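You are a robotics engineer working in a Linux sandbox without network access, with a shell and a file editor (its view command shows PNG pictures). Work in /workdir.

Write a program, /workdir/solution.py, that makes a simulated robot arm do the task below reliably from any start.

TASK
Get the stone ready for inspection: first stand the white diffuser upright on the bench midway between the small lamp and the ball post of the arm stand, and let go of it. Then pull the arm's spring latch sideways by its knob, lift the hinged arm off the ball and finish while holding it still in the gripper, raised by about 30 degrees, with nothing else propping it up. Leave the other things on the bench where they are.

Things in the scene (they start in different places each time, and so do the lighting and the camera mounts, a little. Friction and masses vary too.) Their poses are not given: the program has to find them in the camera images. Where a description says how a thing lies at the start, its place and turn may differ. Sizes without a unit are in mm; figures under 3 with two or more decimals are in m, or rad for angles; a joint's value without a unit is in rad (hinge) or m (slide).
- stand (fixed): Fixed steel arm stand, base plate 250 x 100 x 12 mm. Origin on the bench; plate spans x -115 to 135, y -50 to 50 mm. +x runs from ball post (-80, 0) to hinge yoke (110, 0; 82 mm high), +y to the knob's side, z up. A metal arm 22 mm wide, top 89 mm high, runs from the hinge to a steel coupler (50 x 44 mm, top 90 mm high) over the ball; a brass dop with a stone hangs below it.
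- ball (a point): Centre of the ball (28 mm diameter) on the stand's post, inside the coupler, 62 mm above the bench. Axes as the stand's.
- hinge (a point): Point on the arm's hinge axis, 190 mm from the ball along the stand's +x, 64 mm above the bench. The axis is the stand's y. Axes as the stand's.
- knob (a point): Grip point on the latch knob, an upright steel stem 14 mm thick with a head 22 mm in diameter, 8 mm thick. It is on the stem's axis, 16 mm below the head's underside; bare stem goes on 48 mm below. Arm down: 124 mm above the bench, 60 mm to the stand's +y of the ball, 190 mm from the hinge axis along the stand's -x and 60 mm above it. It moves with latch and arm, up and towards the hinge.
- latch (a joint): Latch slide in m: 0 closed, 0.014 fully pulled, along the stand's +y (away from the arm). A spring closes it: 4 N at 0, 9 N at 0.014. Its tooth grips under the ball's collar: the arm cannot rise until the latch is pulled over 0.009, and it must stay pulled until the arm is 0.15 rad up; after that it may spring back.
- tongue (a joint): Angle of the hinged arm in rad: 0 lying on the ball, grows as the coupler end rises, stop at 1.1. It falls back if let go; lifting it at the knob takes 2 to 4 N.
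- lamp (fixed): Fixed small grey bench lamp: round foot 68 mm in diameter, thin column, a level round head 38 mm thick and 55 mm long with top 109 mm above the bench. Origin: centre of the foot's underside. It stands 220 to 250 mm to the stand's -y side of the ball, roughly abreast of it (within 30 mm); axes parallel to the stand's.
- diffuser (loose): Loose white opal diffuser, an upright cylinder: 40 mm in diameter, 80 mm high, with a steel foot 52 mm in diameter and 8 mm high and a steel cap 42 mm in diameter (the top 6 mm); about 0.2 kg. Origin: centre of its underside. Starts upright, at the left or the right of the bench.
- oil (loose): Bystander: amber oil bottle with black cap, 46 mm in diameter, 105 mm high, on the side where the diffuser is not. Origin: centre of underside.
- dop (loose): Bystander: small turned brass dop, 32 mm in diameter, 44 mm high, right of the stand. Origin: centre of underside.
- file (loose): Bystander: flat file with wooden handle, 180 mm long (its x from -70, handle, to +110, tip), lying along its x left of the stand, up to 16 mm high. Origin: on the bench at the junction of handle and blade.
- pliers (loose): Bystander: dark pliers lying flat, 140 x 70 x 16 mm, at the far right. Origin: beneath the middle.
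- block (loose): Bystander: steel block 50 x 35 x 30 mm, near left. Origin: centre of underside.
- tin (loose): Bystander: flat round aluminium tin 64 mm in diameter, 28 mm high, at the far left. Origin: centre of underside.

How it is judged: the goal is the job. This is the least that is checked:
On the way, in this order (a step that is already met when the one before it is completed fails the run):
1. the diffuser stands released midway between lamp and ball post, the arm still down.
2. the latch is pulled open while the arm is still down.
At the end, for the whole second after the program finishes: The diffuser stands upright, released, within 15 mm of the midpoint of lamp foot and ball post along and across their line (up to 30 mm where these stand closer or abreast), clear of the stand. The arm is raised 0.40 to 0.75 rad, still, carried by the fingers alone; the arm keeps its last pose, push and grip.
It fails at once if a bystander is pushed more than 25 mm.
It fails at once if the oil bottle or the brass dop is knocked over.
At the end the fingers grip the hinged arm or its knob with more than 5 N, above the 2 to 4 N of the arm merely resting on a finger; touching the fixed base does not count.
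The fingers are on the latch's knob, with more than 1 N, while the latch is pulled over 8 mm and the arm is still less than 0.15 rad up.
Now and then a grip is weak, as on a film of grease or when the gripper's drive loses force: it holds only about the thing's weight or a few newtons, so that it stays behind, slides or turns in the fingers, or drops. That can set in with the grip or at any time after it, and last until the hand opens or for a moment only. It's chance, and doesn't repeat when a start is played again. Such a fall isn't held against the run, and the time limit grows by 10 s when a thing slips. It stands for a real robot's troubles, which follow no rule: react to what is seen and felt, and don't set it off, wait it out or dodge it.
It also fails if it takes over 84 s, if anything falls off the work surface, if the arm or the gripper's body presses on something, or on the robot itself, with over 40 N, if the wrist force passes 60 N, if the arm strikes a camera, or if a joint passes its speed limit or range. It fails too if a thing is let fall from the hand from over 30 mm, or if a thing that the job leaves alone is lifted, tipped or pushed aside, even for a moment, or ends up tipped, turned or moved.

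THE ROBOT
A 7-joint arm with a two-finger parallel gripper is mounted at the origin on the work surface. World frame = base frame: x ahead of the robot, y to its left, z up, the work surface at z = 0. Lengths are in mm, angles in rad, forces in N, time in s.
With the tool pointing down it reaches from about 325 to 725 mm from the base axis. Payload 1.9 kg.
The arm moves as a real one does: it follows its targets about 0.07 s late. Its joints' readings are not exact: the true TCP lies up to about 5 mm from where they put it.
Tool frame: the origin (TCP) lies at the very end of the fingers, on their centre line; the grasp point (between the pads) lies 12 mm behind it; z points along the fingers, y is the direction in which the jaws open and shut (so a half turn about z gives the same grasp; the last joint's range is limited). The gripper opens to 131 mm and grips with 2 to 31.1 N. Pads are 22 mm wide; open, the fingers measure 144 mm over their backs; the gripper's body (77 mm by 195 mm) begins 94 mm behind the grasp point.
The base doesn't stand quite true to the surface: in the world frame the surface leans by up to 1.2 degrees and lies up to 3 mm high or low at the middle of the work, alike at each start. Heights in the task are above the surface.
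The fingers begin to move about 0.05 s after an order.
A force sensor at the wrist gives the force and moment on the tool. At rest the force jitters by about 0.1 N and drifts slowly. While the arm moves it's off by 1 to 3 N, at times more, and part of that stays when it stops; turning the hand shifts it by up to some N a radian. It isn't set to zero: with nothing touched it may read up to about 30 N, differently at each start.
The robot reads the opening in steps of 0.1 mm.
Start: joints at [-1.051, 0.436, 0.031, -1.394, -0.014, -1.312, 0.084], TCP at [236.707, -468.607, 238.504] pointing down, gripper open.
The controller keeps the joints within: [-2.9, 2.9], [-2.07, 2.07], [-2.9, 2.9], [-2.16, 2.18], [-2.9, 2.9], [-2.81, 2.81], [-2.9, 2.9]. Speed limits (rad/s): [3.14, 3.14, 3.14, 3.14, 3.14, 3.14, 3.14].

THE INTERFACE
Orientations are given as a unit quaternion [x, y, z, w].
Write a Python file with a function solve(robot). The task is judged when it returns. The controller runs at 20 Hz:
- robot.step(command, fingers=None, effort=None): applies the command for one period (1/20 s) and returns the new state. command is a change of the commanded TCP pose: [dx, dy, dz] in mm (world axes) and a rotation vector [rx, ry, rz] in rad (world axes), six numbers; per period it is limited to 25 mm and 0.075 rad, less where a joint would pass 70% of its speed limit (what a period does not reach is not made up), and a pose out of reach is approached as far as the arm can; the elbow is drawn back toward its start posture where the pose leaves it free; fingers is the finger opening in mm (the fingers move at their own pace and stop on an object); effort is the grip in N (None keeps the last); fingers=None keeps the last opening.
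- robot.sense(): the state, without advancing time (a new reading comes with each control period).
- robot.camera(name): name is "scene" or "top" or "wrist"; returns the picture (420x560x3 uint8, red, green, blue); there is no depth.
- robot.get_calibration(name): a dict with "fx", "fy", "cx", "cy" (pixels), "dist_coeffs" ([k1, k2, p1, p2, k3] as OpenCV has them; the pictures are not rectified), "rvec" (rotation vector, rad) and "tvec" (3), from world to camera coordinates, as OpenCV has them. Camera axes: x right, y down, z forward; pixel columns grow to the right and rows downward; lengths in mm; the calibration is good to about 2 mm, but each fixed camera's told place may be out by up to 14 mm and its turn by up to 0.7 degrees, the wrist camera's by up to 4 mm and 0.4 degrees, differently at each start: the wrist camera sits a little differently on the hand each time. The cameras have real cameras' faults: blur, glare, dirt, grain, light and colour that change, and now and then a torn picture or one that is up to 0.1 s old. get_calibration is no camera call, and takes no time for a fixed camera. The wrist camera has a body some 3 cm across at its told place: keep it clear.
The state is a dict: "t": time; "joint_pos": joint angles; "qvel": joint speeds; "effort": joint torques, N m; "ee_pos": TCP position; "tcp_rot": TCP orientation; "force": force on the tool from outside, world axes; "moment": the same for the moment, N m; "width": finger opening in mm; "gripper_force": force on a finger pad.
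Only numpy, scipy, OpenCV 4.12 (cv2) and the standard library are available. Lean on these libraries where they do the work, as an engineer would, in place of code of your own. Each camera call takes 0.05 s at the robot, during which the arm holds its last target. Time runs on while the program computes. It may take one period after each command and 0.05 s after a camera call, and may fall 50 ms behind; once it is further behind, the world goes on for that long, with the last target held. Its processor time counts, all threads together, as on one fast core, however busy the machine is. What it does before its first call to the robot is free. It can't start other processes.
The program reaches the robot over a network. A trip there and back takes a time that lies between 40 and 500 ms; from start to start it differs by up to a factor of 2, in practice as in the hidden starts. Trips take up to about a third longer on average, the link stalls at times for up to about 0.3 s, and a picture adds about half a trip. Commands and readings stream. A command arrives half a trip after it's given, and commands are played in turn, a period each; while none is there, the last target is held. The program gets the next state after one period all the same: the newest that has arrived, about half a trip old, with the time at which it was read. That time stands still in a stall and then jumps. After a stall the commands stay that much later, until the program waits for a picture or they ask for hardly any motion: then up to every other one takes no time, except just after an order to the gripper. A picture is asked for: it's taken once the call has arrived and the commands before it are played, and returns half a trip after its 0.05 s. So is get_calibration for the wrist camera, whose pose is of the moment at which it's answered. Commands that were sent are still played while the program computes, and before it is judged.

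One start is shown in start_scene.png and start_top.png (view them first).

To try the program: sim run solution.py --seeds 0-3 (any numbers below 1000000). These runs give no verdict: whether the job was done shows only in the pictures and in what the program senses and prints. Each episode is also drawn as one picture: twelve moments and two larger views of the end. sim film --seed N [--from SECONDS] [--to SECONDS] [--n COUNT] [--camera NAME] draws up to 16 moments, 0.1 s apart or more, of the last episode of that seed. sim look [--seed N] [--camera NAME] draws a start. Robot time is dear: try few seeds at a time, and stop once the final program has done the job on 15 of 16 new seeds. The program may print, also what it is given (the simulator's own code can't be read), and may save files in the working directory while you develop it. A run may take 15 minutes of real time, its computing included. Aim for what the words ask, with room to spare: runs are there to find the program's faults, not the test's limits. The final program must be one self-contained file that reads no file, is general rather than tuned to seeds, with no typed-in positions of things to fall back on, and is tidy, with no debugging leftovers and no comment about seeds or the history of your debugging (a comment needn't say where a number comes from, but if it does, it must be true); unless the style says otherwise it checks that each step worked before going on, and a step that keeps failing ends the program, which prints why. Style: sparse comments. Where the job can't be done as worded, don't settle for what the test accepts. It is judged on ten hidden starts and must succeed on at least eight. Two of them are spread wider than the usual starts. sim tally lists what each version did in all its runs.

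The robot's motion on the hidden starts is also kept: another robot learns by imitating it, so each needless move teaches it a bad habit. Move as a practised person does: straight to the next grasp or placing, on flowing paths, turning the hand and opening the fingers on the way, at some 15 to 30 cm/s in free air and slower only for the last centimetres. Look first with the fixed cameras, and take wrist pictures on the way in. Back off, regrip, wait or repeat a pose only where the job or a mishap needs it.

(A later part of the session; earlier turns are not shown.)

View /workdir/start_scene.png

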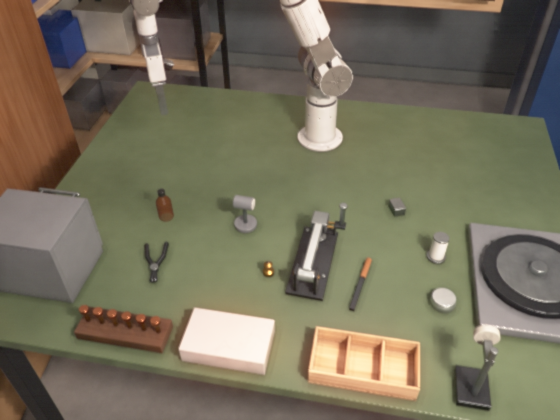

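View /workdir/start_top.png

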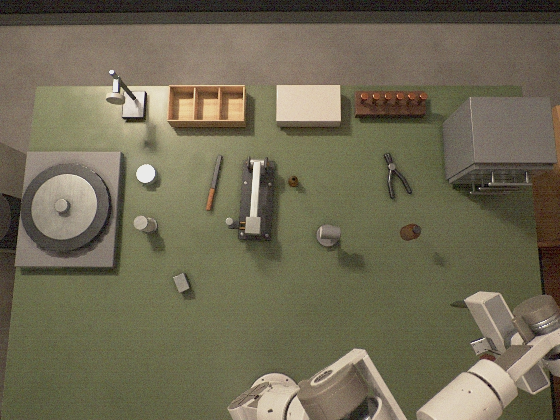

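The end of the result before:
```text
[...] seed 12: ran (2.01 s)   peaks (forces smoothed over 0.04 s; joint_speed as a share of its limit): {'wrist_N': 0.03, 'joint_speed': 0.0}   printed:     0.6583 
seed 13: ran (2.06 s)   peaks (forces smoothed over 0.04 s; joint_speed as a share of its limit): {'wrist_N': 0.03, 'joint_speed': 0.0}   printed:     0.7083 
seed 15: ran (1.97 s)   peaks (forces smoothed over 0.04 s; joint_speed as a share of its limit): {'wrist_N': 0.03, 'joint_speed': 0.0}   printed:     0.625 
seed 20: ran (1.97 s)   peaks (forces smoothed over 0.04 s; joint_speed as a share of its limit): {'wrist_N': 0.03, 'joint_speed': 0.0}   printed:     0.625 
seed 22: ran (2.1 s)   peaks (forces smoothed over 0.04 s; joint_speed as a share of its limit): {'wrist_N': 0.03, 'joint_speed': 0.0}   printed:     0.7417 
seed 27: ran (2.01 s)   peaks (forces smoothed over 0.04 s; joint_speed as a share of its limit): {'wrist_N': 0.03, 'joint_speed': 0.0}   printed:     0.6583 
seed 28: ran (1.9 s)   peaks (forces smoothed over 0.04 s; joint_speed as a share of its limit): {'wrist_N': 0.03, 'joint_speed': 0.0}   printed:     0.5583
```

```bash
cd /workdir; cat > a2.py <<'E'
import pickle,cv2,numpy as np,glob
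from scipy.spatial.transform import Rotation as R
log,pics=pickle.load(open('data/survey_0.pkl','rb'))
for n,im,c,s in pics: print(n,round(s['t'],2),s['ee_pos'].round(1),R.from_quat(s['tcp_rot']).as_euler('xyz').round(3),s['force'].round(1))
for l in log[:12]+log[28:42]: print(round(l['t'],2),l['ee_pos'].round(1),l['force'].round(1),round(l['width'],1))
rows=[]
for f in sorted(glob.glob('data/snap*')):
    P=pickle.load(open(f,'rb'))
    o=[]
    for n,im,c,s in P:
        Rc=cv2.Rodrigues(c['rvec'])[0]; C=-Rc.T@c['tvec']
        if n=='wrist': C=R.from_quat(s['tcp_rot']).as_matrix().T@(C-s['ee_pos'])
        o.append((C.round(),round(c['fx'])))
    print(o,s['ee_pos'].round(1))
    rows.append(np.hstack([P[1][1][130:370,60:520],cv2.resize(P[2][1],(320,240))])[...,::-1])
cv2.imwrite('m.png',np.hstack([np.vstack(rows[:4]),np.vstack(rows[4:])]))
E
python3 a2.py
```

View /workdir/m.png

```text
top 0.18 [ 236.4 -465.8  236.3] [-3.14   0.006 -1.102] [  5.1   9.9 -16.3]
scene 0.44 [ 236.4 -465.8  236.3] [-3.14   0.006 -1.102] [  4.7   9.7 -16.3]
wrist 0.82 [ 236.4 -465.8  236.3] [-3.14   0.006 -1.102] [  4.9   9.4 -16.5]
wrist 3.02 [ 430.1 -302.9  242.2] [3.141 0.    0.017] [  3.8   9.1 -16.2]
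wrist 5.12 [450.1 -63.1 242.2] [3.141 0.    0.016] [  3.9   9.4 -16.4]
wrist 7.0 [450.4 106.9 222.3] [ 3.141 -0.     0.016] [  3.9   9.8 -16.4]
scene 7.24 [450.3 106.9 222.2] [ 3.141 -0.     0.016] [  4.1   9.6 -16.4]
top 7.51 [450.3 107.1 222.2] [ 3.142 -0.     0.017] [  3.8   9.7 -16.5]
wrist 9.6 [430.6 108.2 217.6] [ 3.135 -0.602  0.015] [  4.3   9.3 -16.6]
scene 9.84 [430.6 107.8 217.4] [ 3.134 -0.603  0.015] [  4.2   9.2 -16.6]
wrist 11.95 [450.6 138.2 217. ] [ 2.541  0.088 -0.044] [  4.2   9.2 -17. ]
scene 12.2 [450.6 138.1 217.3] [ 2.541  0.088 -0.044] [  4.2   9.3 -16.6]
0.88 [ 236.4 -465.8  236.3] [  5.    9.9 -16.3] 131.2
0.92 [ 236.4 -465.8  236.3] [  5.1   9.9 -16.3] 131.2
0.96 [ 236.4 -465.8  236.3] [  4.8   9.8 -16.1] 131.2
1.02 [ 236.4 -465.8  236.3] [  5.5   9.9 -16.7] 129.6
1.07 [ 236.4 -465.8  236.5] [  4.6   9.8 -16.4] 124.0
1.12 [ 237.4 -465.2  237. ] [  4.    9.7 -16.5] 114.7
1.17 [ 240.5 -463.2  237.5] [  4.8   9.7 -16.7] 104.4
1.22 [ 244.4 -460.6  237.8] [  5.1   9.7 -16.8] 93.8
1.27 [ 249.6 -456.3  238.1] [  4.2   9.4 -16.4] 84.3
1.32 [ 254.3 -452.5  238.4] [  3.9   9.6 -16.8] 81.8
1.36 [ 259.5 -448.3  238.6] [  4.6  10.6 -17. ] 80.7
1.42 [ 267.2 -441.8  238.9] [  4.3   9.7 -17. ] 80.3
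2.27 [ 406.9 -321.3  242.2] [  4.1   9.9 -15.9] 80.0
2.32 [ 412.7 -316.3  242.3] [  4.   10.3 -15.7] 80.0
2.37 [ 417.9 -311.8  242.4] [  3.7   9.8 -16.7] 80.0
2.42 [ 423.  -307.6  242.4] [  4.2   9.8 -16.7] 80.0
2.47 [ 425.9 -305.3  242.5] [  4.3   9.9 -16.3] 80.0
2.52 [ 428.4 -303.4  242.4] [  4.    9.4 -16.5] 80.0
2.57 [ 430.2 -302.1  242.3] [  4.4   9.4 -16.2] 80.0
2.62 [ 430.8 -301.8  242.3] [  4.3   9.7 -16.5] 80.0
3.07 [ 430.2 -302.9  242.2] [  3.9   9.4 -16.4] 80.0
3.12 [ 430.2 -303.   242.2] [  4.2   9.2 -16.5] 80.0
3.17 [ 430.1 -303.   242.2] [  3.7   9.5 -16.7] 80.0
3.22 [ 430.2 -302.9  242.2] [  4.2   9.2 -16.2] 79.7
3.27 [ 430.  -302.1  242.1] [  3.8   9.2 -16.4] 72.7
3.32 [ 430.3 -300.6  241.8] [  4.2   8.2 -16.4] 65.9
[(array([ 355.,  -26., 1269.]), 406), (array([1570.,  199., 1087.]), 535), (array([  70.,   16., -178.]), 339)] [ 236.4 -465.8  236.3]
[(array([ 368.,  -11., 1249.]), 406), (array([1582.,  193., 1096.]), 535), (array([  70.,   16., -178.]), 339)] [ 236.4 -465.8  236.3]
[(array([ 386.,  -18., 1268.]), 406), (array([1597.,  188., 1093.]), 535), (array([  70.,   16., -178.]), 339)] [ 236.4 -465.8  236.3]
[(array([ 364.,  -15., 1266.]), 406), (array([1576.,  157., 1071.]), 535), (array([  70.,   16., -178.]), 339)] [ 236.4 -465.8  236.3]
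[(array([ 3.85e+02, -1.00e+00,  1.27e+03]), 406), (array([1587.,  168., 1107.]), 535), (array([  70.,   16., -178.]), 339)] [ 236.4 -465.8  236.3]
[(array([ 351.,  -34., 1238.]), 406), (array([1585.,  204., 1093.]), 535), (array([  70.,   16., -178.]), 339)] [ 236.4 -465.8  236.3]
[(array([ 366.,    2., 1265.]), 406), (array([1598.,  203., 1085.]), 535), (array([  70.,   16., -178.]), 339)] [ 236.4 -465.8  236.3]
[(array([ 380.,  -20., 1267.]), 406), (array([1574.,  211., 1060.]), 535), (array([  70.,   16., -178.]), 339)] [ 236.4 -465.8  236.3]
```

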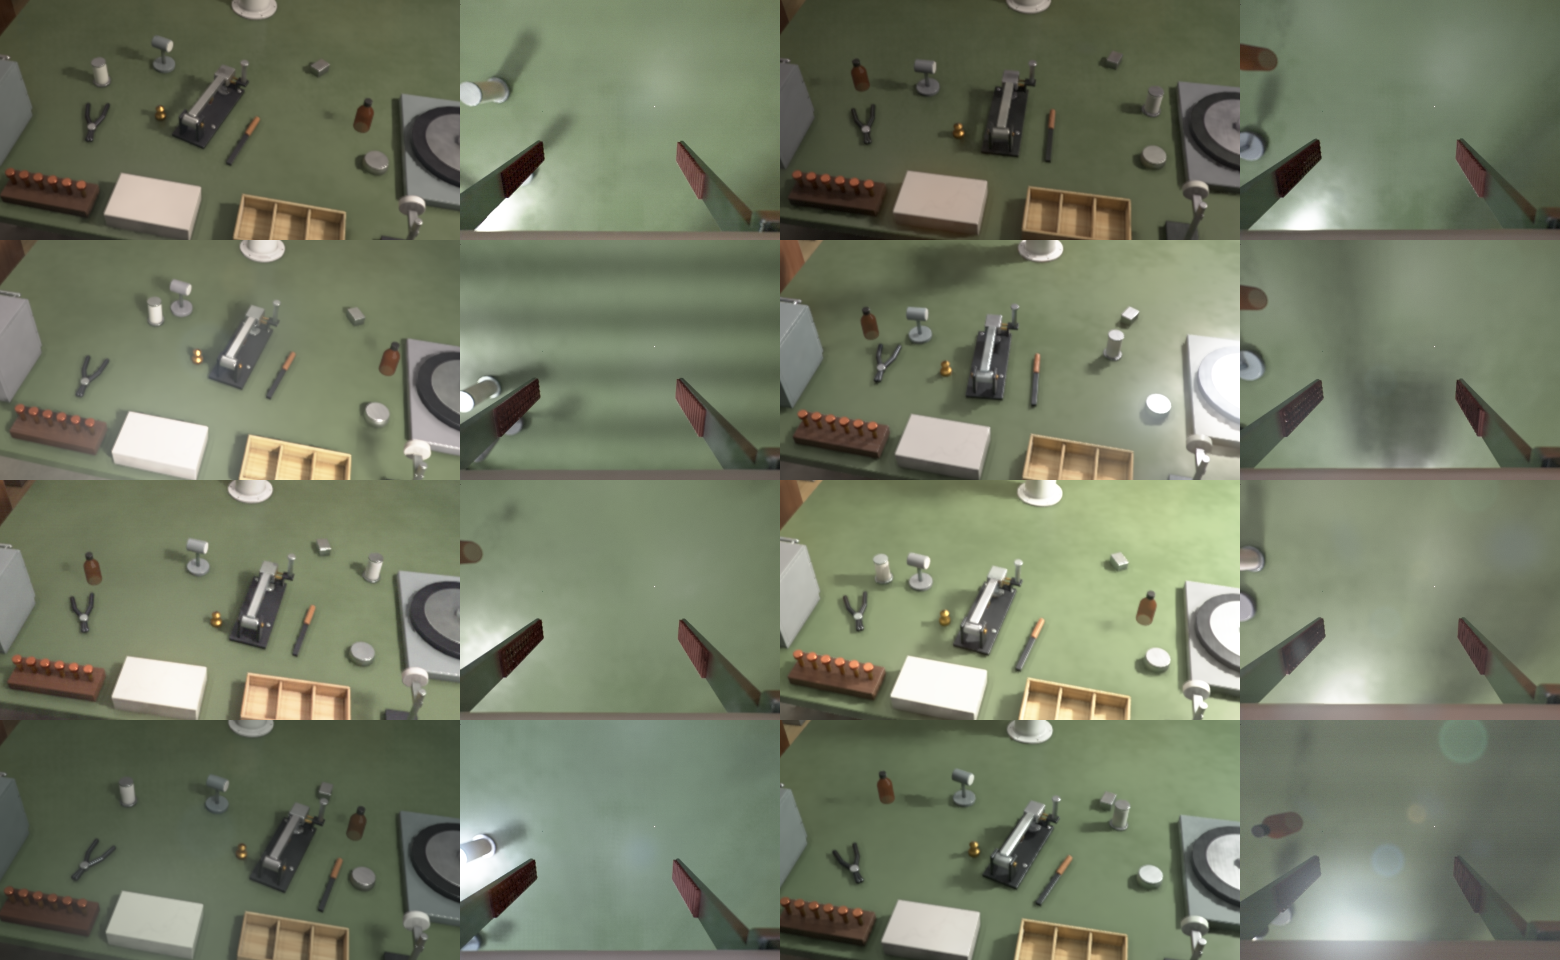

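```bash
cd /workdir; cat > vision.py <<'E'
"""Stand the diffuser between lamp and ball post, then unlatch and raise the hinged arm.

Edge models of the things are fitted to the pictures; one Kalman state holds their
poses, the bench's lean and the cameras' errors. Lengths in mm, angles in rad.
"""
import cv2
import numpy as np
from scipy import ndimage
from scipy.spatial.transform import Rotation

cv2.setNumThreads(1)


class Failure(Exception):
    pass


# ---------------------------------------------------------------- geometry

def rot(v):
    return cv2.Rodrigues(np.asarray(v, float))[0]


def rotvec(R):
    return Rotation.from_matrix(R).as_rotvec()


def spaced(a, b, step):
    n = max(1, int(round((b - a) / step)))
    return a + (np.arange(n) + 0.5) * (b - a) / n


def slab(origin, ray, lo, hi):
    ray = np.where(np.abs(ray) < 1e-9, 1e-9, ray)
    a, b = (lo - origin) / ray, (hi - origin) / ray
    return np.minimum(a, b), np.maximum(a, b)


class Box:
    def __init__(self, x, y, z, drawn=True):
        self.lo, self.hi = np.sort(np.array([x, y, z], float)).T
        self.drawn = drawn

    def edges(self, eye, step):
        for i in range(3):
            j, k = (i + 1) % 3, (i + 2) % 3
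            s = spaced(self.lo[i], self.hi[i], step)
            for a in (self.lo[j], self.hi[j]):
                for b in (self.lo[k], self.hi[k]):
                    p = np.empty((len(s), 3))
                    p[:, i], p[:, j], p[:, k] = s, a, b
                    yield p, np.tile(np.eye(3)[i], (len(s), 1))

    def hides(self, eye, ray):
        near, far = slab(eye, ray, self.lo + 0.2, self.hi - 0.2)
        near, far = near.max(1), far.min(1)
        return (near < far) & (near < 1) & (far > 0)


class Cylinder:
    def __init__(self, centre, radius, span, axis=2, drawn=True):
        self.centre, self.radius, self.span = np.array(centre, float), radius, span
        self.basis = np.roll(np.eye(3), 2 - axis, axis=0)
        self.drawn = drawn

    def edges(self, eye, step):
        r, B = self.radius, self.basis
        a = spaced(0, 2 * np.pi, min(step / r, 0.5))
        c, s = np.cos(a), np.sin(a)
        for h in self.span:
            yield np.c_[r * c, r * s, h + 0 * a] @ B + self.centre, np.c_[-s, c, 0 * a] @ B
        e = B @ (eye - self.centre)
        if np.hypot(*e[:2]) > 1.5 * r:
            h = spaced(*self.span, step)
            for side in (-1, 1):
                a = np.arctan2(e[1], e[0]) + side * np.arccos(r / np.hypot(*e[:2])) + 0 * h
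                yield np.c_[r * np.cos(a), r * np.sin(a), h] @ B + self.centre, np.tile(B[2], (len(h), 1))

    def hides(self, eye, ray):
        e, d = self.basis @ (eye - self.centre), ray @ self.basis.T
        a, b = (d[:, :2] ** 2).sum(1) + 1e-9, d[:, :2] @ e[:2]
        disc = b * b - a * (e[:2] @ e[:2] - (self.radius - 0.2) ** 2)
        root = np.sqrt(np.maximum(disc, 0))
        near, far = slab(e[2], d[:, 2], self.span[0] + 0.2, self.span[1] - 0.2)
        near, far = np.maximum(near, (-b - root) / a), np.minimum(far, (-b + root) / a)
        return (disc > 0) & (near < far) & (near < 1) & (far > 0)


BALL = np.array([-80.0, 0, 0])
HINGE = np.array([110.0, 0, 64])
KNOB_HEAD = np.array([-80.0, 60, 144])
PAD_LENGTH = 45.0
SHAPES = {
    "stand": [Box((-115, 135), (-50, 50), (0, 12)),
              Box((92, 128), (-30, 30), (12, 82), drawn=False)],
    "arm": [Box((-55, 100), (-11, 11), (77, 89)),
            Box((-105, -55), (-22, 22), (60, 90)),
            Box((-95, -65), (22, 70), (62, 76), drawn=False),
            Cylinder((-80, 60, 0), 7, (76, 140)),
            Cylinder((-80, 60, 0), 11, (140, 148))],
    "lamp": [Cylinder((0, 0, 0), 34, (0, 10)),
             Cylinder((0, 0, 0), 6, (10, 75)),
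             Cylinder((0, 0, 90), 19, (-27.5, 27.5), axis=1)],
    "diffuser": [Cylinder((0, 0, 0), 26, (0, 8)),
                 Cylinder((0, 0, 0), 20, (8, 74)),
                 Cylinder((0, 0, 0), 21, (74, 80))],
}


def hand_shapes(width):
    shapes = [Box((-38.5, 38.5), (-98, 98), (-170, -128), drawn=False)]
    for s in (-1, 1):
        w = width / 2
        shapes += [Box((-11, 11), (s * w, s * (w + 3)), (-PAD_LENGTH, 0)),
                   Box((-11, 11), (s * (w + 3), s * (w + 8)), (-110, 1), drawn=False),
                   Box((-14, 14), (s * w, s * (w + 60)), (-130, -100), drawn=False)]
    return shapes


# ---------------------------------------------------------------- pictures

def edge_field(lab):
    """Edge direction as (cos 2a, sin 2a), its length saturating with the contrast."""
    gx, gy = (cv2.Sobel(lab, cv2.CV_32F, d, 1 - d, scale=1 / 8) for d in (1, 0))
    add = np.ones((1, 3), np.float32)
    xx, yy, xy = (cv2.transform(m, add) for m in (gx * gx, gy * gy, gx * gy))
    floor = 6 * np.median((xx + yy)[::4, ::4]) + 4
    return np.dstack([xx - yy, 2 * xy]) / (xx + yy + floor)[..., None], (xx, xy, yy, floor)


def shift_scores(field, points, normals, reach):
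    """Mean edge agreement of an outline for every whole-pixel shift within reach (x, y)."""
    rx, ry = reach
    padded = np.pad(field, ((ry, ry), (rx, rx), (0, 0)))
    planes = [np.ascontiguousarray(padded[..., i]) for i in (0, 1)]
    total = np.zeros((2 * ry + 1, 2 * rx + 1), np.float32)
    for (u, v), (nx, ny) in zip(np.rint(points).astype(int).tolist(), normals.tolist()):
        window = np.s_[v:v + 2 * ry + 1, u:u + 2 * rx + 1]
        total += planes[0][window] * (nx * nx - ny * ny) + planes[1][window] * (2 * nx * ny)
    return total / max(len(points), 1)


class View:
    """A picture with its told camera pose, which for the wrist is in the tool frame."""

    def __init__(self, name, image, calibration, mount, tool=None, width=None):
        self.name, self.cal, self.mount, self.tool, self.width = name, calibration, mount, tool, width
        self.rgb = cv2.GaussianBlur(image, (0, 0), 0.9)
        self.lab = cv2.cvtColor(self.rgb, cv2.COLOR_RGB2Lab).astype(np.float32) * np.float32([1, 2, 2])
        self.field, self.tensor = edge_field(self.lab)

    def pixels(self, p):
        c = self.cal
        k1, k2, p1, p2, k3 = c["dist_coeffs"]
        x, y = np.clip(p[:, :2] / np.maximum(p[:, 2:], 1), -1.1, 1.1).T
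        r = np.minimum(x * x + y * y, 1.3)
        k = 1 + r * (k1 + r * (k2 + r * k3))
        return np.c_[c["fx"] * (x * k + 2 * p1 * x * y + p2 * (r + 2 * x * x)) + c["cx"],
                     c["fy"] * (y * k + 2 * p2 * x * y + p1 * (r + 2 * y * y)) + c["cy"]]

    def profiles(self, points, normals, offsets):
        """Strength of the edge peaks along each normal."""
        at = (points[:, None] + normals[:, None] * offsets[:, None]).astype(np.float32)
        xx, xy, yy = (cv2.remap(m, at, None, cv2.INTER_CUBIC) for m in self.tensor[:3])
        nx, ny = normals.T[:, :, None]
        across = np.maximum(xx * nx * nx + 2 * xy * nx * ny + yy * ny * ny, 0)
        peak = across >= ndimage.maximum_filter1d(across, 5, axis=1)
        peak[:, [0, -1]] = False
        return peak * np.minimum(across / (np.abs(xx + yy) + self.tensor[3]), 1) ** 3


def camera_mount(calibration):
    R = rot(calibration["rvec"]).T
    return R, -R @ np.ravel(calibration["tvec"])


# ---------------------------------------------------------------- estimation

STAND, LAMP, DIFFUSER, BENCH, DRIFT = (np.arange(a, b) for a, b in ((0, 3), (3, 5), (5, 7), (7, 10), (10, 13)))
YAW, RAISED, PULLED = 2, 13, 14
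CAMERA = {name: np.arange(15 + 6 * i, 21 + 6 * i) for i, name in enumerate(("top", "scene", "wrist"))}
PLACE = {"stand": STAND[:2], "arm": STAND[:2], "lamp": LAMP, "diffuser": DIFFUSER}
MIDDLE = np.array([500.0, 0])


class World:
    def __init__(self):
        sigma = np.r_[60, 60, 0.08, 60, 60, 60, 60, 2, 0.012, 0.012, 2, 2, 2, 1e-4, 1e-2,
                      [7] * 3, [0.006] * 3, [7] * 3, [0.006] * 3, [2.2] * 3, [0.004] * 3]
        self.x, self.P = np.zeros(len(sigma)), np.diag(sigma ** 2)

    def reset(self, index, value, sigma):
        self.x[index] = value
        self.P[index, :] = self.P[:, index] = 0
        self.P[index, index] = sigma ** 2

    def bench(self, xy, x=None):
        b = (self.x if x is None else x)[BENCH]
        return b[0] + (xy - MIDDLE) @ b[1:]

    def pose(self, body, x=None, view=None):
        x = self.x if x is None else x
        if body == "hand":
            return view.tool[0], view.tool[1] + x[DRIFT]
        xy = x[PLACE[body]]
        R = rot([x[BENCH[2]], -x[BENCH[1]], 0]) @ rot([0, 0, x[YAW]])
        t = np.r_[xy, self.bench(xy, x)]
        if body == "arm":
            swing = rot([0, x[RAISED], 0])
            return R @ swing, t + R @ (HINGE - swing @ HINGE)
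        return R, t

    def point(self, body, p=(0, 0, 0)):
        R, t = self.pose(body)
        return R @ p + t

    def camera(self, view, x=None):
        x = self.x if x is None else x
        error = x[CAMERA[view.name]]
        R, t = view.mount[0] @ rot(error[3:]), view.mount[1] + error[:3]
        if view.tool is None:
            return R, t
        Rh, th = self.pose("hand", x, view)
        return Rh @ R, Rh @ t + th

    def project(self, view, body, points, x=None):
        (R, t), (Rc, tc) = self.pose(body, x, view), self.camera(view, x)
        return view.pixels(points @ (R.T @ Rc) + (t - tc) @ Rc)

    def outline(self, view, body, others=()):
        """Visible edge points of a body: in its frame, in pixels, and their normals."""
        shapes = dict(SHAPES, hand=hand_shapes(view.width or 0))
        eye = self.camera(view)[1]
        R, t = self.pose(body, view=view)
        local_eye = (eye - t) @ R
        step = (3 if view.tool is None else 5) * np.linalg.norm(local_eye) / view.cal["fx"]
        parts = [e for s in shapes[body] if s.drawn for e in s.edges(local_eye, step)]
        p, tangent = (np.vstack(a) for a in zip(*parts))
        seen = np.ones(len(p), bool)
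        for other in {body, *others}:
            Ro, to = self.pose(other, view=view)
            for s in shapes[other]:
                seen &= ~s.hides((eye - to) @ Ro, (p @ R.T + t - eye) @ Ro)
        uv = self.project(view, body, p)
        along = self.project(view, body, p + tangent) - uv
        length = np.linalg.norm(along, axis=1)
        seen &= ((uv > 4) & (uv < np.array(view.rgb.shape[1::-1]) - 5)).all(1) & (length * step > 0.8)
        return p[seen], uv[seen], along[seen][:, ::-1] * [1, -1] / length[seen, None]

    def jacobian(self, view, body, points):
        uv = self.project(view, body, points)
        J = np.zeros((len(points), 2, len(self.x)))
        for i in np.r_[:CAMERA["top"][0], CAMERA[view.name]]:
            x = self.x.copy()
            x[i] += 1e-4
            J[:, :, i] = (self.project(view, body, points, x) - uv) / 1e-4
        return J

    def update(self, J, residual, weight):
        P = np.linalg.inv(np.linalg.inv(self.P) + J.T @ (J * weight[:, None]))
        return P @ (J.T @ (weight * residual)), (P + P.T) / 2

    def match(self, view, bodies, others=(), reach=30):
        """Best picture shift of the bodies' joint outline, and its score."""
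        outlines = [self.outline(view, b, (*bodies, *others)) for b in bodies]
        p, uv, normals = (np.vstack(a) for a in zip(*outlines))
        if len(p) < 15:
            return np.zeros(2), 0.0
        scores = shift_scores(view.field, uv, normals, (reach, reach))
        v, u = np.unravel_index(scores.argmax(), scores.shape)
        return np.array([u, v], float) - reach, float(scores.max())

    def fit(self, view, bodies, others=(), least=0.2):
        """Take in what a view shows of a rigid group of bodies, if it matches well enough."""
        everything = (*bodies, *others)
        outlines = [self.outline(view, b, everything) for b in bodies]
        if sum(len(o[0]) for o in outlines) < 15:
            return 0.0
        J = np.vstack([self.jacobian(view, b, o[0]) for b, o in zip(bodies, outlines) if len(o[0])])
        uv, normals = (np.vstack([o[i] for o in outlines]) for i in (1, 2))
        centre = J.mean(0)
        spread = centre @ self.P @ centre.T + 2 * np.eye(2)
        reach = int(np.clip(3.5 * np.sqrt(spread.diagonal().max()), 5, 60))
        shifts = np.dstack(np.meshgrid(*[np.arange(-reach, reach + 1)] * 2))
        unlikely = ((shifts @ np.linalg.inv(spread)) * shifts).sum(2)
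        scores = shift_scores(view.field, uv, normals, (reach, reach)) - 0.008 * unlikely
        shift = shifts.reshape(-1, 2)[scores.argmax()]
        start = self.x.copy()
        x = start + self.update(centre, shift, np.full(2, 4.0))[0]

        offsets = np.arange(-8, 8.1, 0.5)
        for widths in ((3, 3, 2, 2, 1.5), (1.5, 1, 1, 0.8, 0.8)):
            self.x = x
            outlines = [self.outline(view, b, everything) for b in bodies]
            if sum(len(o[0]) for o in outlines) < 15:
                self.x = start
                return 0.0
            J = np.vstack([self.jacobian(view, b, o[0]) for b, o in zip(bodies, outlines) if len(o[0])])
            uv, normals = (np.vstack([o[i] for o in outlines]) for i in (1, 2))
            J = np.einsum("ni,nij->nj", normals, J)
            strength, moved = view.profiles(uv, normals, offsets), J @ (x - start)
            guess = np.zeros(len(uv))
            for width in widths:
                w = strength * np.exp(-0.5 * ((offsets - guess[:, None]) / width) ** 2)
                total = w.sum(1)
                found = total / (total + 0.15)
                # Errors along one outline are correlated, so its weight is capped.
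                step, P = self.update(J, w @ offsets / (total + 1e-9) + moved, found * min(1, 60 / len(uv)))
                guess = J @ step - moved
            x = start + step
        quality = float(np.minimum(total, 1).mean())
        self.x, self.P = (x, P) if quality >= least else (start, self.P)
        return quality


# ---------------------------------------------------------------- first look

CELL = 3.0
GRID_X, GRID_Y = np.arange(200, 860, CELL), np.arange(-660, 660, CELL)
GRID = np.dstack(np.meshgrid(GRID_X, GRID_Y, indexing="ij"))


def plan_view(world, view, image, height):
    """The image redrawn on a level plane; rows run along x and columns along y."""
    R, t = world.camera(view)
    xy = GRID.reshape(-1, 2)
    uv = view.pixels((np.c_[xy, world.bench(xy) + height] - t) @ R)
    return cv2.remap(image, uv.reshape(GRID.shape).astype(np.float32), None, cv2.INTER_LINEAR,
                     borderMode=cv2.BORDER_REPLICATE)


def plan_scores(field, points, normals):
    """Edge agreement of a level outline (mm) centred on each grid cell."""
    cells = np.rint(points / CELL).astype(int)
    r = np.abs(cells).max(0)
    kernel = np.zeros((*(2 * r + 1), 2), np.float32)
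    nx, ny = normals.T
    np.add.at(kernel, tuple((cells + r).T), np.c_[ny * ny - nx * nx, 2 * nx * ny] / len(cells))
    return sum(cv2.filter2D(field[..., i], -1, kernel[..., i], borderType=cv2.BORDER_CONSTANT) for i in (0, 1))


def rectangle(x, y):
    xs, ys = spaced(*x, CELL), spaced(*y, CELL)
    points = np.vstack([np.c_[xs, 0 * xs + b] for b in y] + [np.c_[0 * ys + a, ys] for a in x])
    return points, np.repeat([[0.0, 1], [1, 0]], [2 * len(xs), 2 * len(ys)], axis=0)


def circle(radius):
    a = spaced(0, 2 * np.pi, CELL / radius)
    normals = np.c_[np.cos(a), np.sin(a)]
    return radius * normals, normals


def peaks(scores, count):
    top = np.flatnonzero(scores == ndimage.maximum_filter(scores, 13))
    return GRID.reshape(-1, 2)[top[np.argsort(-scores.flat[top])[:count]]]


def find_stand(world, top, scene):
    low, high = (edge_field(plan_view(world, top, top.lab, z))[0] for z in (12, 89))
    plate = rectangle((-115, 135), (-50, 50))
    arm = [np.vstack(a) for a in zip(rectangle((-55, 100), (-11, 11)), rectangle((-105, -55), (-22, 22)))]
    best = -np.inf
    for yaw in np.arange(-0.77, 0.78, 0.07):
        R = rot([0, 0, yaw])[:2, :2].T
        scores = sum(plan_scores(f, p @ R, n @ R) for f, (p, n) in ((low, plate), (high, arm)))
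        if scores.max() > best:
            best, world.x[STAND] = scores.max(), np.r_[GRID.reshape(-1, 2)[scores.argmax()], yaw]
    world.reset(STAND[:2], world.x[STAND[:2]], 15)
    return min(world.fit(v, ("stand", "arm")) for v in (top, scene))


def find_lamp(world, top, scene):
    world.reset(LAMP, world.point("stand", BALL + [0, -235, 0])[:2], 20)
    return min(world.fit(v, ("lamp",)) for v in (scene, top))


def find_diffuser(world, top, scene):
    scores = 0
    for view in (top, scene):
        layers = [plan_scores(edge_field(plan_view(world, view, view.lab, z))[0], *circle(r))
                  for z, r in ((80, 21), (6, 26))]
        scores = scores + ndimage.maximum_filter(sum(layers), 5)
    scores = ndimage.gaussian_filter(scores, 1)
    R, t = world.pose("stand")
    local = (GRID - t[:2]) @ R[:2, :2]
    on_stand = (np.abs(local - [10, 0]) < [140, 65]).all(2)
    on_lamp = np.linalg.norm(GRID - world.x[LAMP], axis=2) < 45
    scores[on_stand | on_lamp | (np.abs(np.linalg.norm(GRID, axis=2) - 530) > 230)] = -1
    ranked = []
    for xy in peaks(scores, 6):
        world.x[DIFFUSER] = xy
        score = sum(world.match(v, ("diffuser",), ("lamp",), reach=5)[1] for v in (top, scene))
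        u, v = world.project(scene, "diffuser", np.array([[0.0, 0, 25]]))[0].astype(int)
        body = scene.rgb[np.clip(v, 0, scene.rgb.shape[0] - 1), np.clip(u, 0, scene.rgb.shape[1] - 1)]
        ranked.append((score * body.min() / max(body.max(), 1), *xy))
    world.ranked = sorted(ranked)[::-1]
    world.reset(DIFFUSER, max(ranked)[1:], 10)
    return min(world.fit(v, ("diffuser",), ("lamp",)) for v in (scene, top))
E
cat > tv.py <<'E'
import pickle,glob,time,sys
from vision import *
def mk(n,im,c,s):
    m=camera_mount(c)
    if n!='wrist': return View(n,im,c,m)
    Rt=Rotation.from_quat(s['tcp_rot']).as_matrix()
    return View(n,im,c,(Rt.T@m[0],Rt.T@(m[1]-s['ee_pos'])),(Rt,s['ee_pos']),s['width'])
def draw(w,v,bodies,k=3,crop=None,raw=None):
    im=cv2.resize(v.rgb[...,::-1],None,fx=k,fy=k,interpolation=cv2.INTER_CUBIC)
    for b in bodies:
        for u in w.outline(v,b,bodies)[1]: cv2.circle(im,tuple(np.rint((u+.5)*k-.5).astype(int).tolist()),1 if k>1.5 else 0,(0,0,255),-1)
    if crop: im=im[crop[1]*k:crop[3]*k,crop[0]*k:crop[2]*k]
    return im
B=('stand','arm','lamp','diffuser')
def first(P):
    t=time.process_time(); top,scene=mk(*P[0]),mk(*P[1]); w=World(); q=[];T=[]
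    for f in (find_stand,find_lamp,find_diffuser): q.append(f(w,top,scene)); T.append(time.process_time()-t)
    print(np.round(q,2),np.round(T,2),w.x[:10].round(2),np.round([r[0] for r in w.ranked[:3]],2))
    return w,top,scene
if __name__=='__main__':
    np.set_printoptions(suppress=True,linewidth=200)
    S=[pickle.load(open(f,'rb')) for f in sorted(glob.glob('data/snap*'))]
    rows=[]
    for P in S:
        w,top,scene=first(P)
        rows.append(np.hstack([draw(w,top,B,2,(100,130,460,300)),draw(w,scene,B,2,(120,160,480,330))]))
    cv2.imwrite('m.png',np.vstack(rows[:5]))
    log,P=pickle.load(open('data/survey_0.pkl','rb'))
    w,top,scene=first(P); ims=[]
    for i in (2,3,4,5,8,10):
        v=mk(*P[i]); w.P[DRIFT,DRIFT]+=1; A=B+('hand',)
        t=time.process_time()
        q=[w.fit(v,g,A) for g in (('hand',),('stand','arm'),('lamp',),('diffuser',))]
        print(np.round(q,2),round(time.process_time()-t,3),w.x[:13].round(2),w.x[CAMERA['wrist']].round(3))
        ims.append(draw(w,v,A,2))
    cv2.imwrite('z.png',np.vstack([np.hstack(ims[2:4]),np.hstack(ims[4:6])]))
E
OMP_NUM_THREADS=1 python3 tv.py
```

View /workdir/m.png

View /workdir/z.png

```text
[0.4  0.46 0.31] [3.49 3.56 3.97] [ 524.99  -43.69   -0.28  366.02 -230.39  474.62 -393.17   -0.75   -0.01   -0.02] [1.17 0.56 0.49]
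[0.4  0.45 0.4 ] [3.6  3.72 4.25] [ 524.13   36.53   -0.2   388.77 -183.26  454.93 -245.95   -0.93   -0.01   -0.01] [1.31 0.59 0.56]
[0.34 0.33 0.32] [3.58 3.65 4.05] [580.63 108.98  -0.15 444.64 -95.67 398.99 418.86  -0.31  -0.    -0.01] [1.05 0.53 0.49]
[0.42 0.35 0.3 ] [3.14 3.25 3.83] [ 578.56  183.82   -0.28  440.58  -30.79  473.49 -291.03   -0.3    -0.01   -0.01] [1.22 0.75 0.69]
[0.47 0.44 0.3 ] [3.62 3.7  4.13] [ 574.75    4.22    0.01  493.1  -245.11  483.11  406.7    -0.3    -0.01   -0.02] [0.98 0.6  0.57]
[0.48 0.49 0.44] [2.81 2.88 3.27] [ 565.84  -56.27    0.09  503.6  -283.58  467.53  281.18   -0.54   -0.01   -0.01] [1.14 0.67 0.66]
[0.5  0.52 0.32] [3.19 3.27 3.67] [ 616.32  -46.49   -0.1   539.51 -265.7   543.99 -378.7    -0.61   -0.     -0.02] [1.04 0.71 0.68]
[0.4  0.35 0.35] [3.21 3.29 3.68] [ 564.25   73.25   -0.27  396.02 -129.57  418.63  333.17   -0.36   -0.01   -0.01] [0.88 0.66 0.66]
[0.26 0.33 0.13] [4.39 4.47 4.96] [ 592.39  133.7    -0.3   469.65  -61.3   493.76 -353.53    0.1    -0.02   -0.01] [0.98 0.69 0.6 ]
[0.4 0.  0.  0.4] 0.126 [ 593.1   133.83   -0.3   470.01  -61.11  494.19 -353.32   -0.18   -0.01   -0.01    0.16   -0.01    0.34] [ 0.245 -1.487  3.628  0.     0.002  0.004]
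[0.31 0.   0.32 0.51] 0.134 [ 588.22  134.37   -0.29  466.65  -61.52  496.1  -352.06   -1.01   -0.01   -0.01    0.43   -0.86    2.06] [ 0.654 -1.084  3.992 -0.003  0.001  0.007]
[0.33 0.31 0.64 0.36] 0.297 [ 589.11  134.19   -0.29  466.62  -61.09  496.15 -351.95   -1.33   -0.01   -0.01    1.26    0.15    5.21] [ 0.684 -1.34   3.842 -0.003  0.003  0.008]
[0.34 0.4  0.4  0.  ] 0.209 [ 588.88  135.02   -0.29  466.66  -61.2   496.08 -352.3    -1.73   -0.01   -0.01    2.72   -0.18    5.96] [ 0.692 -1.19   3.857 -0.003  0.003  0.008]
[0.39 0.41 0.4  0.  ] 0.221 [ 588.6   135.06   -0.29  466.53  -61.26  496.06 -352.32   -1.78   -0.01   -0.01    0.77    1.14    6.38] [ 0.691 -1.274  3.789 -0.003  0.003  0.008]
[0.34 0.46 0.35 0.31] 0.219 [ 589.29  134.84   -0.29  467.1   -61.51  496.45 -352.59   -1.67   -0.01   -0.01    2.87    2.28    4.99] [ 0.34  -1.282  3.452 -0.001  0.003  0.008]
```

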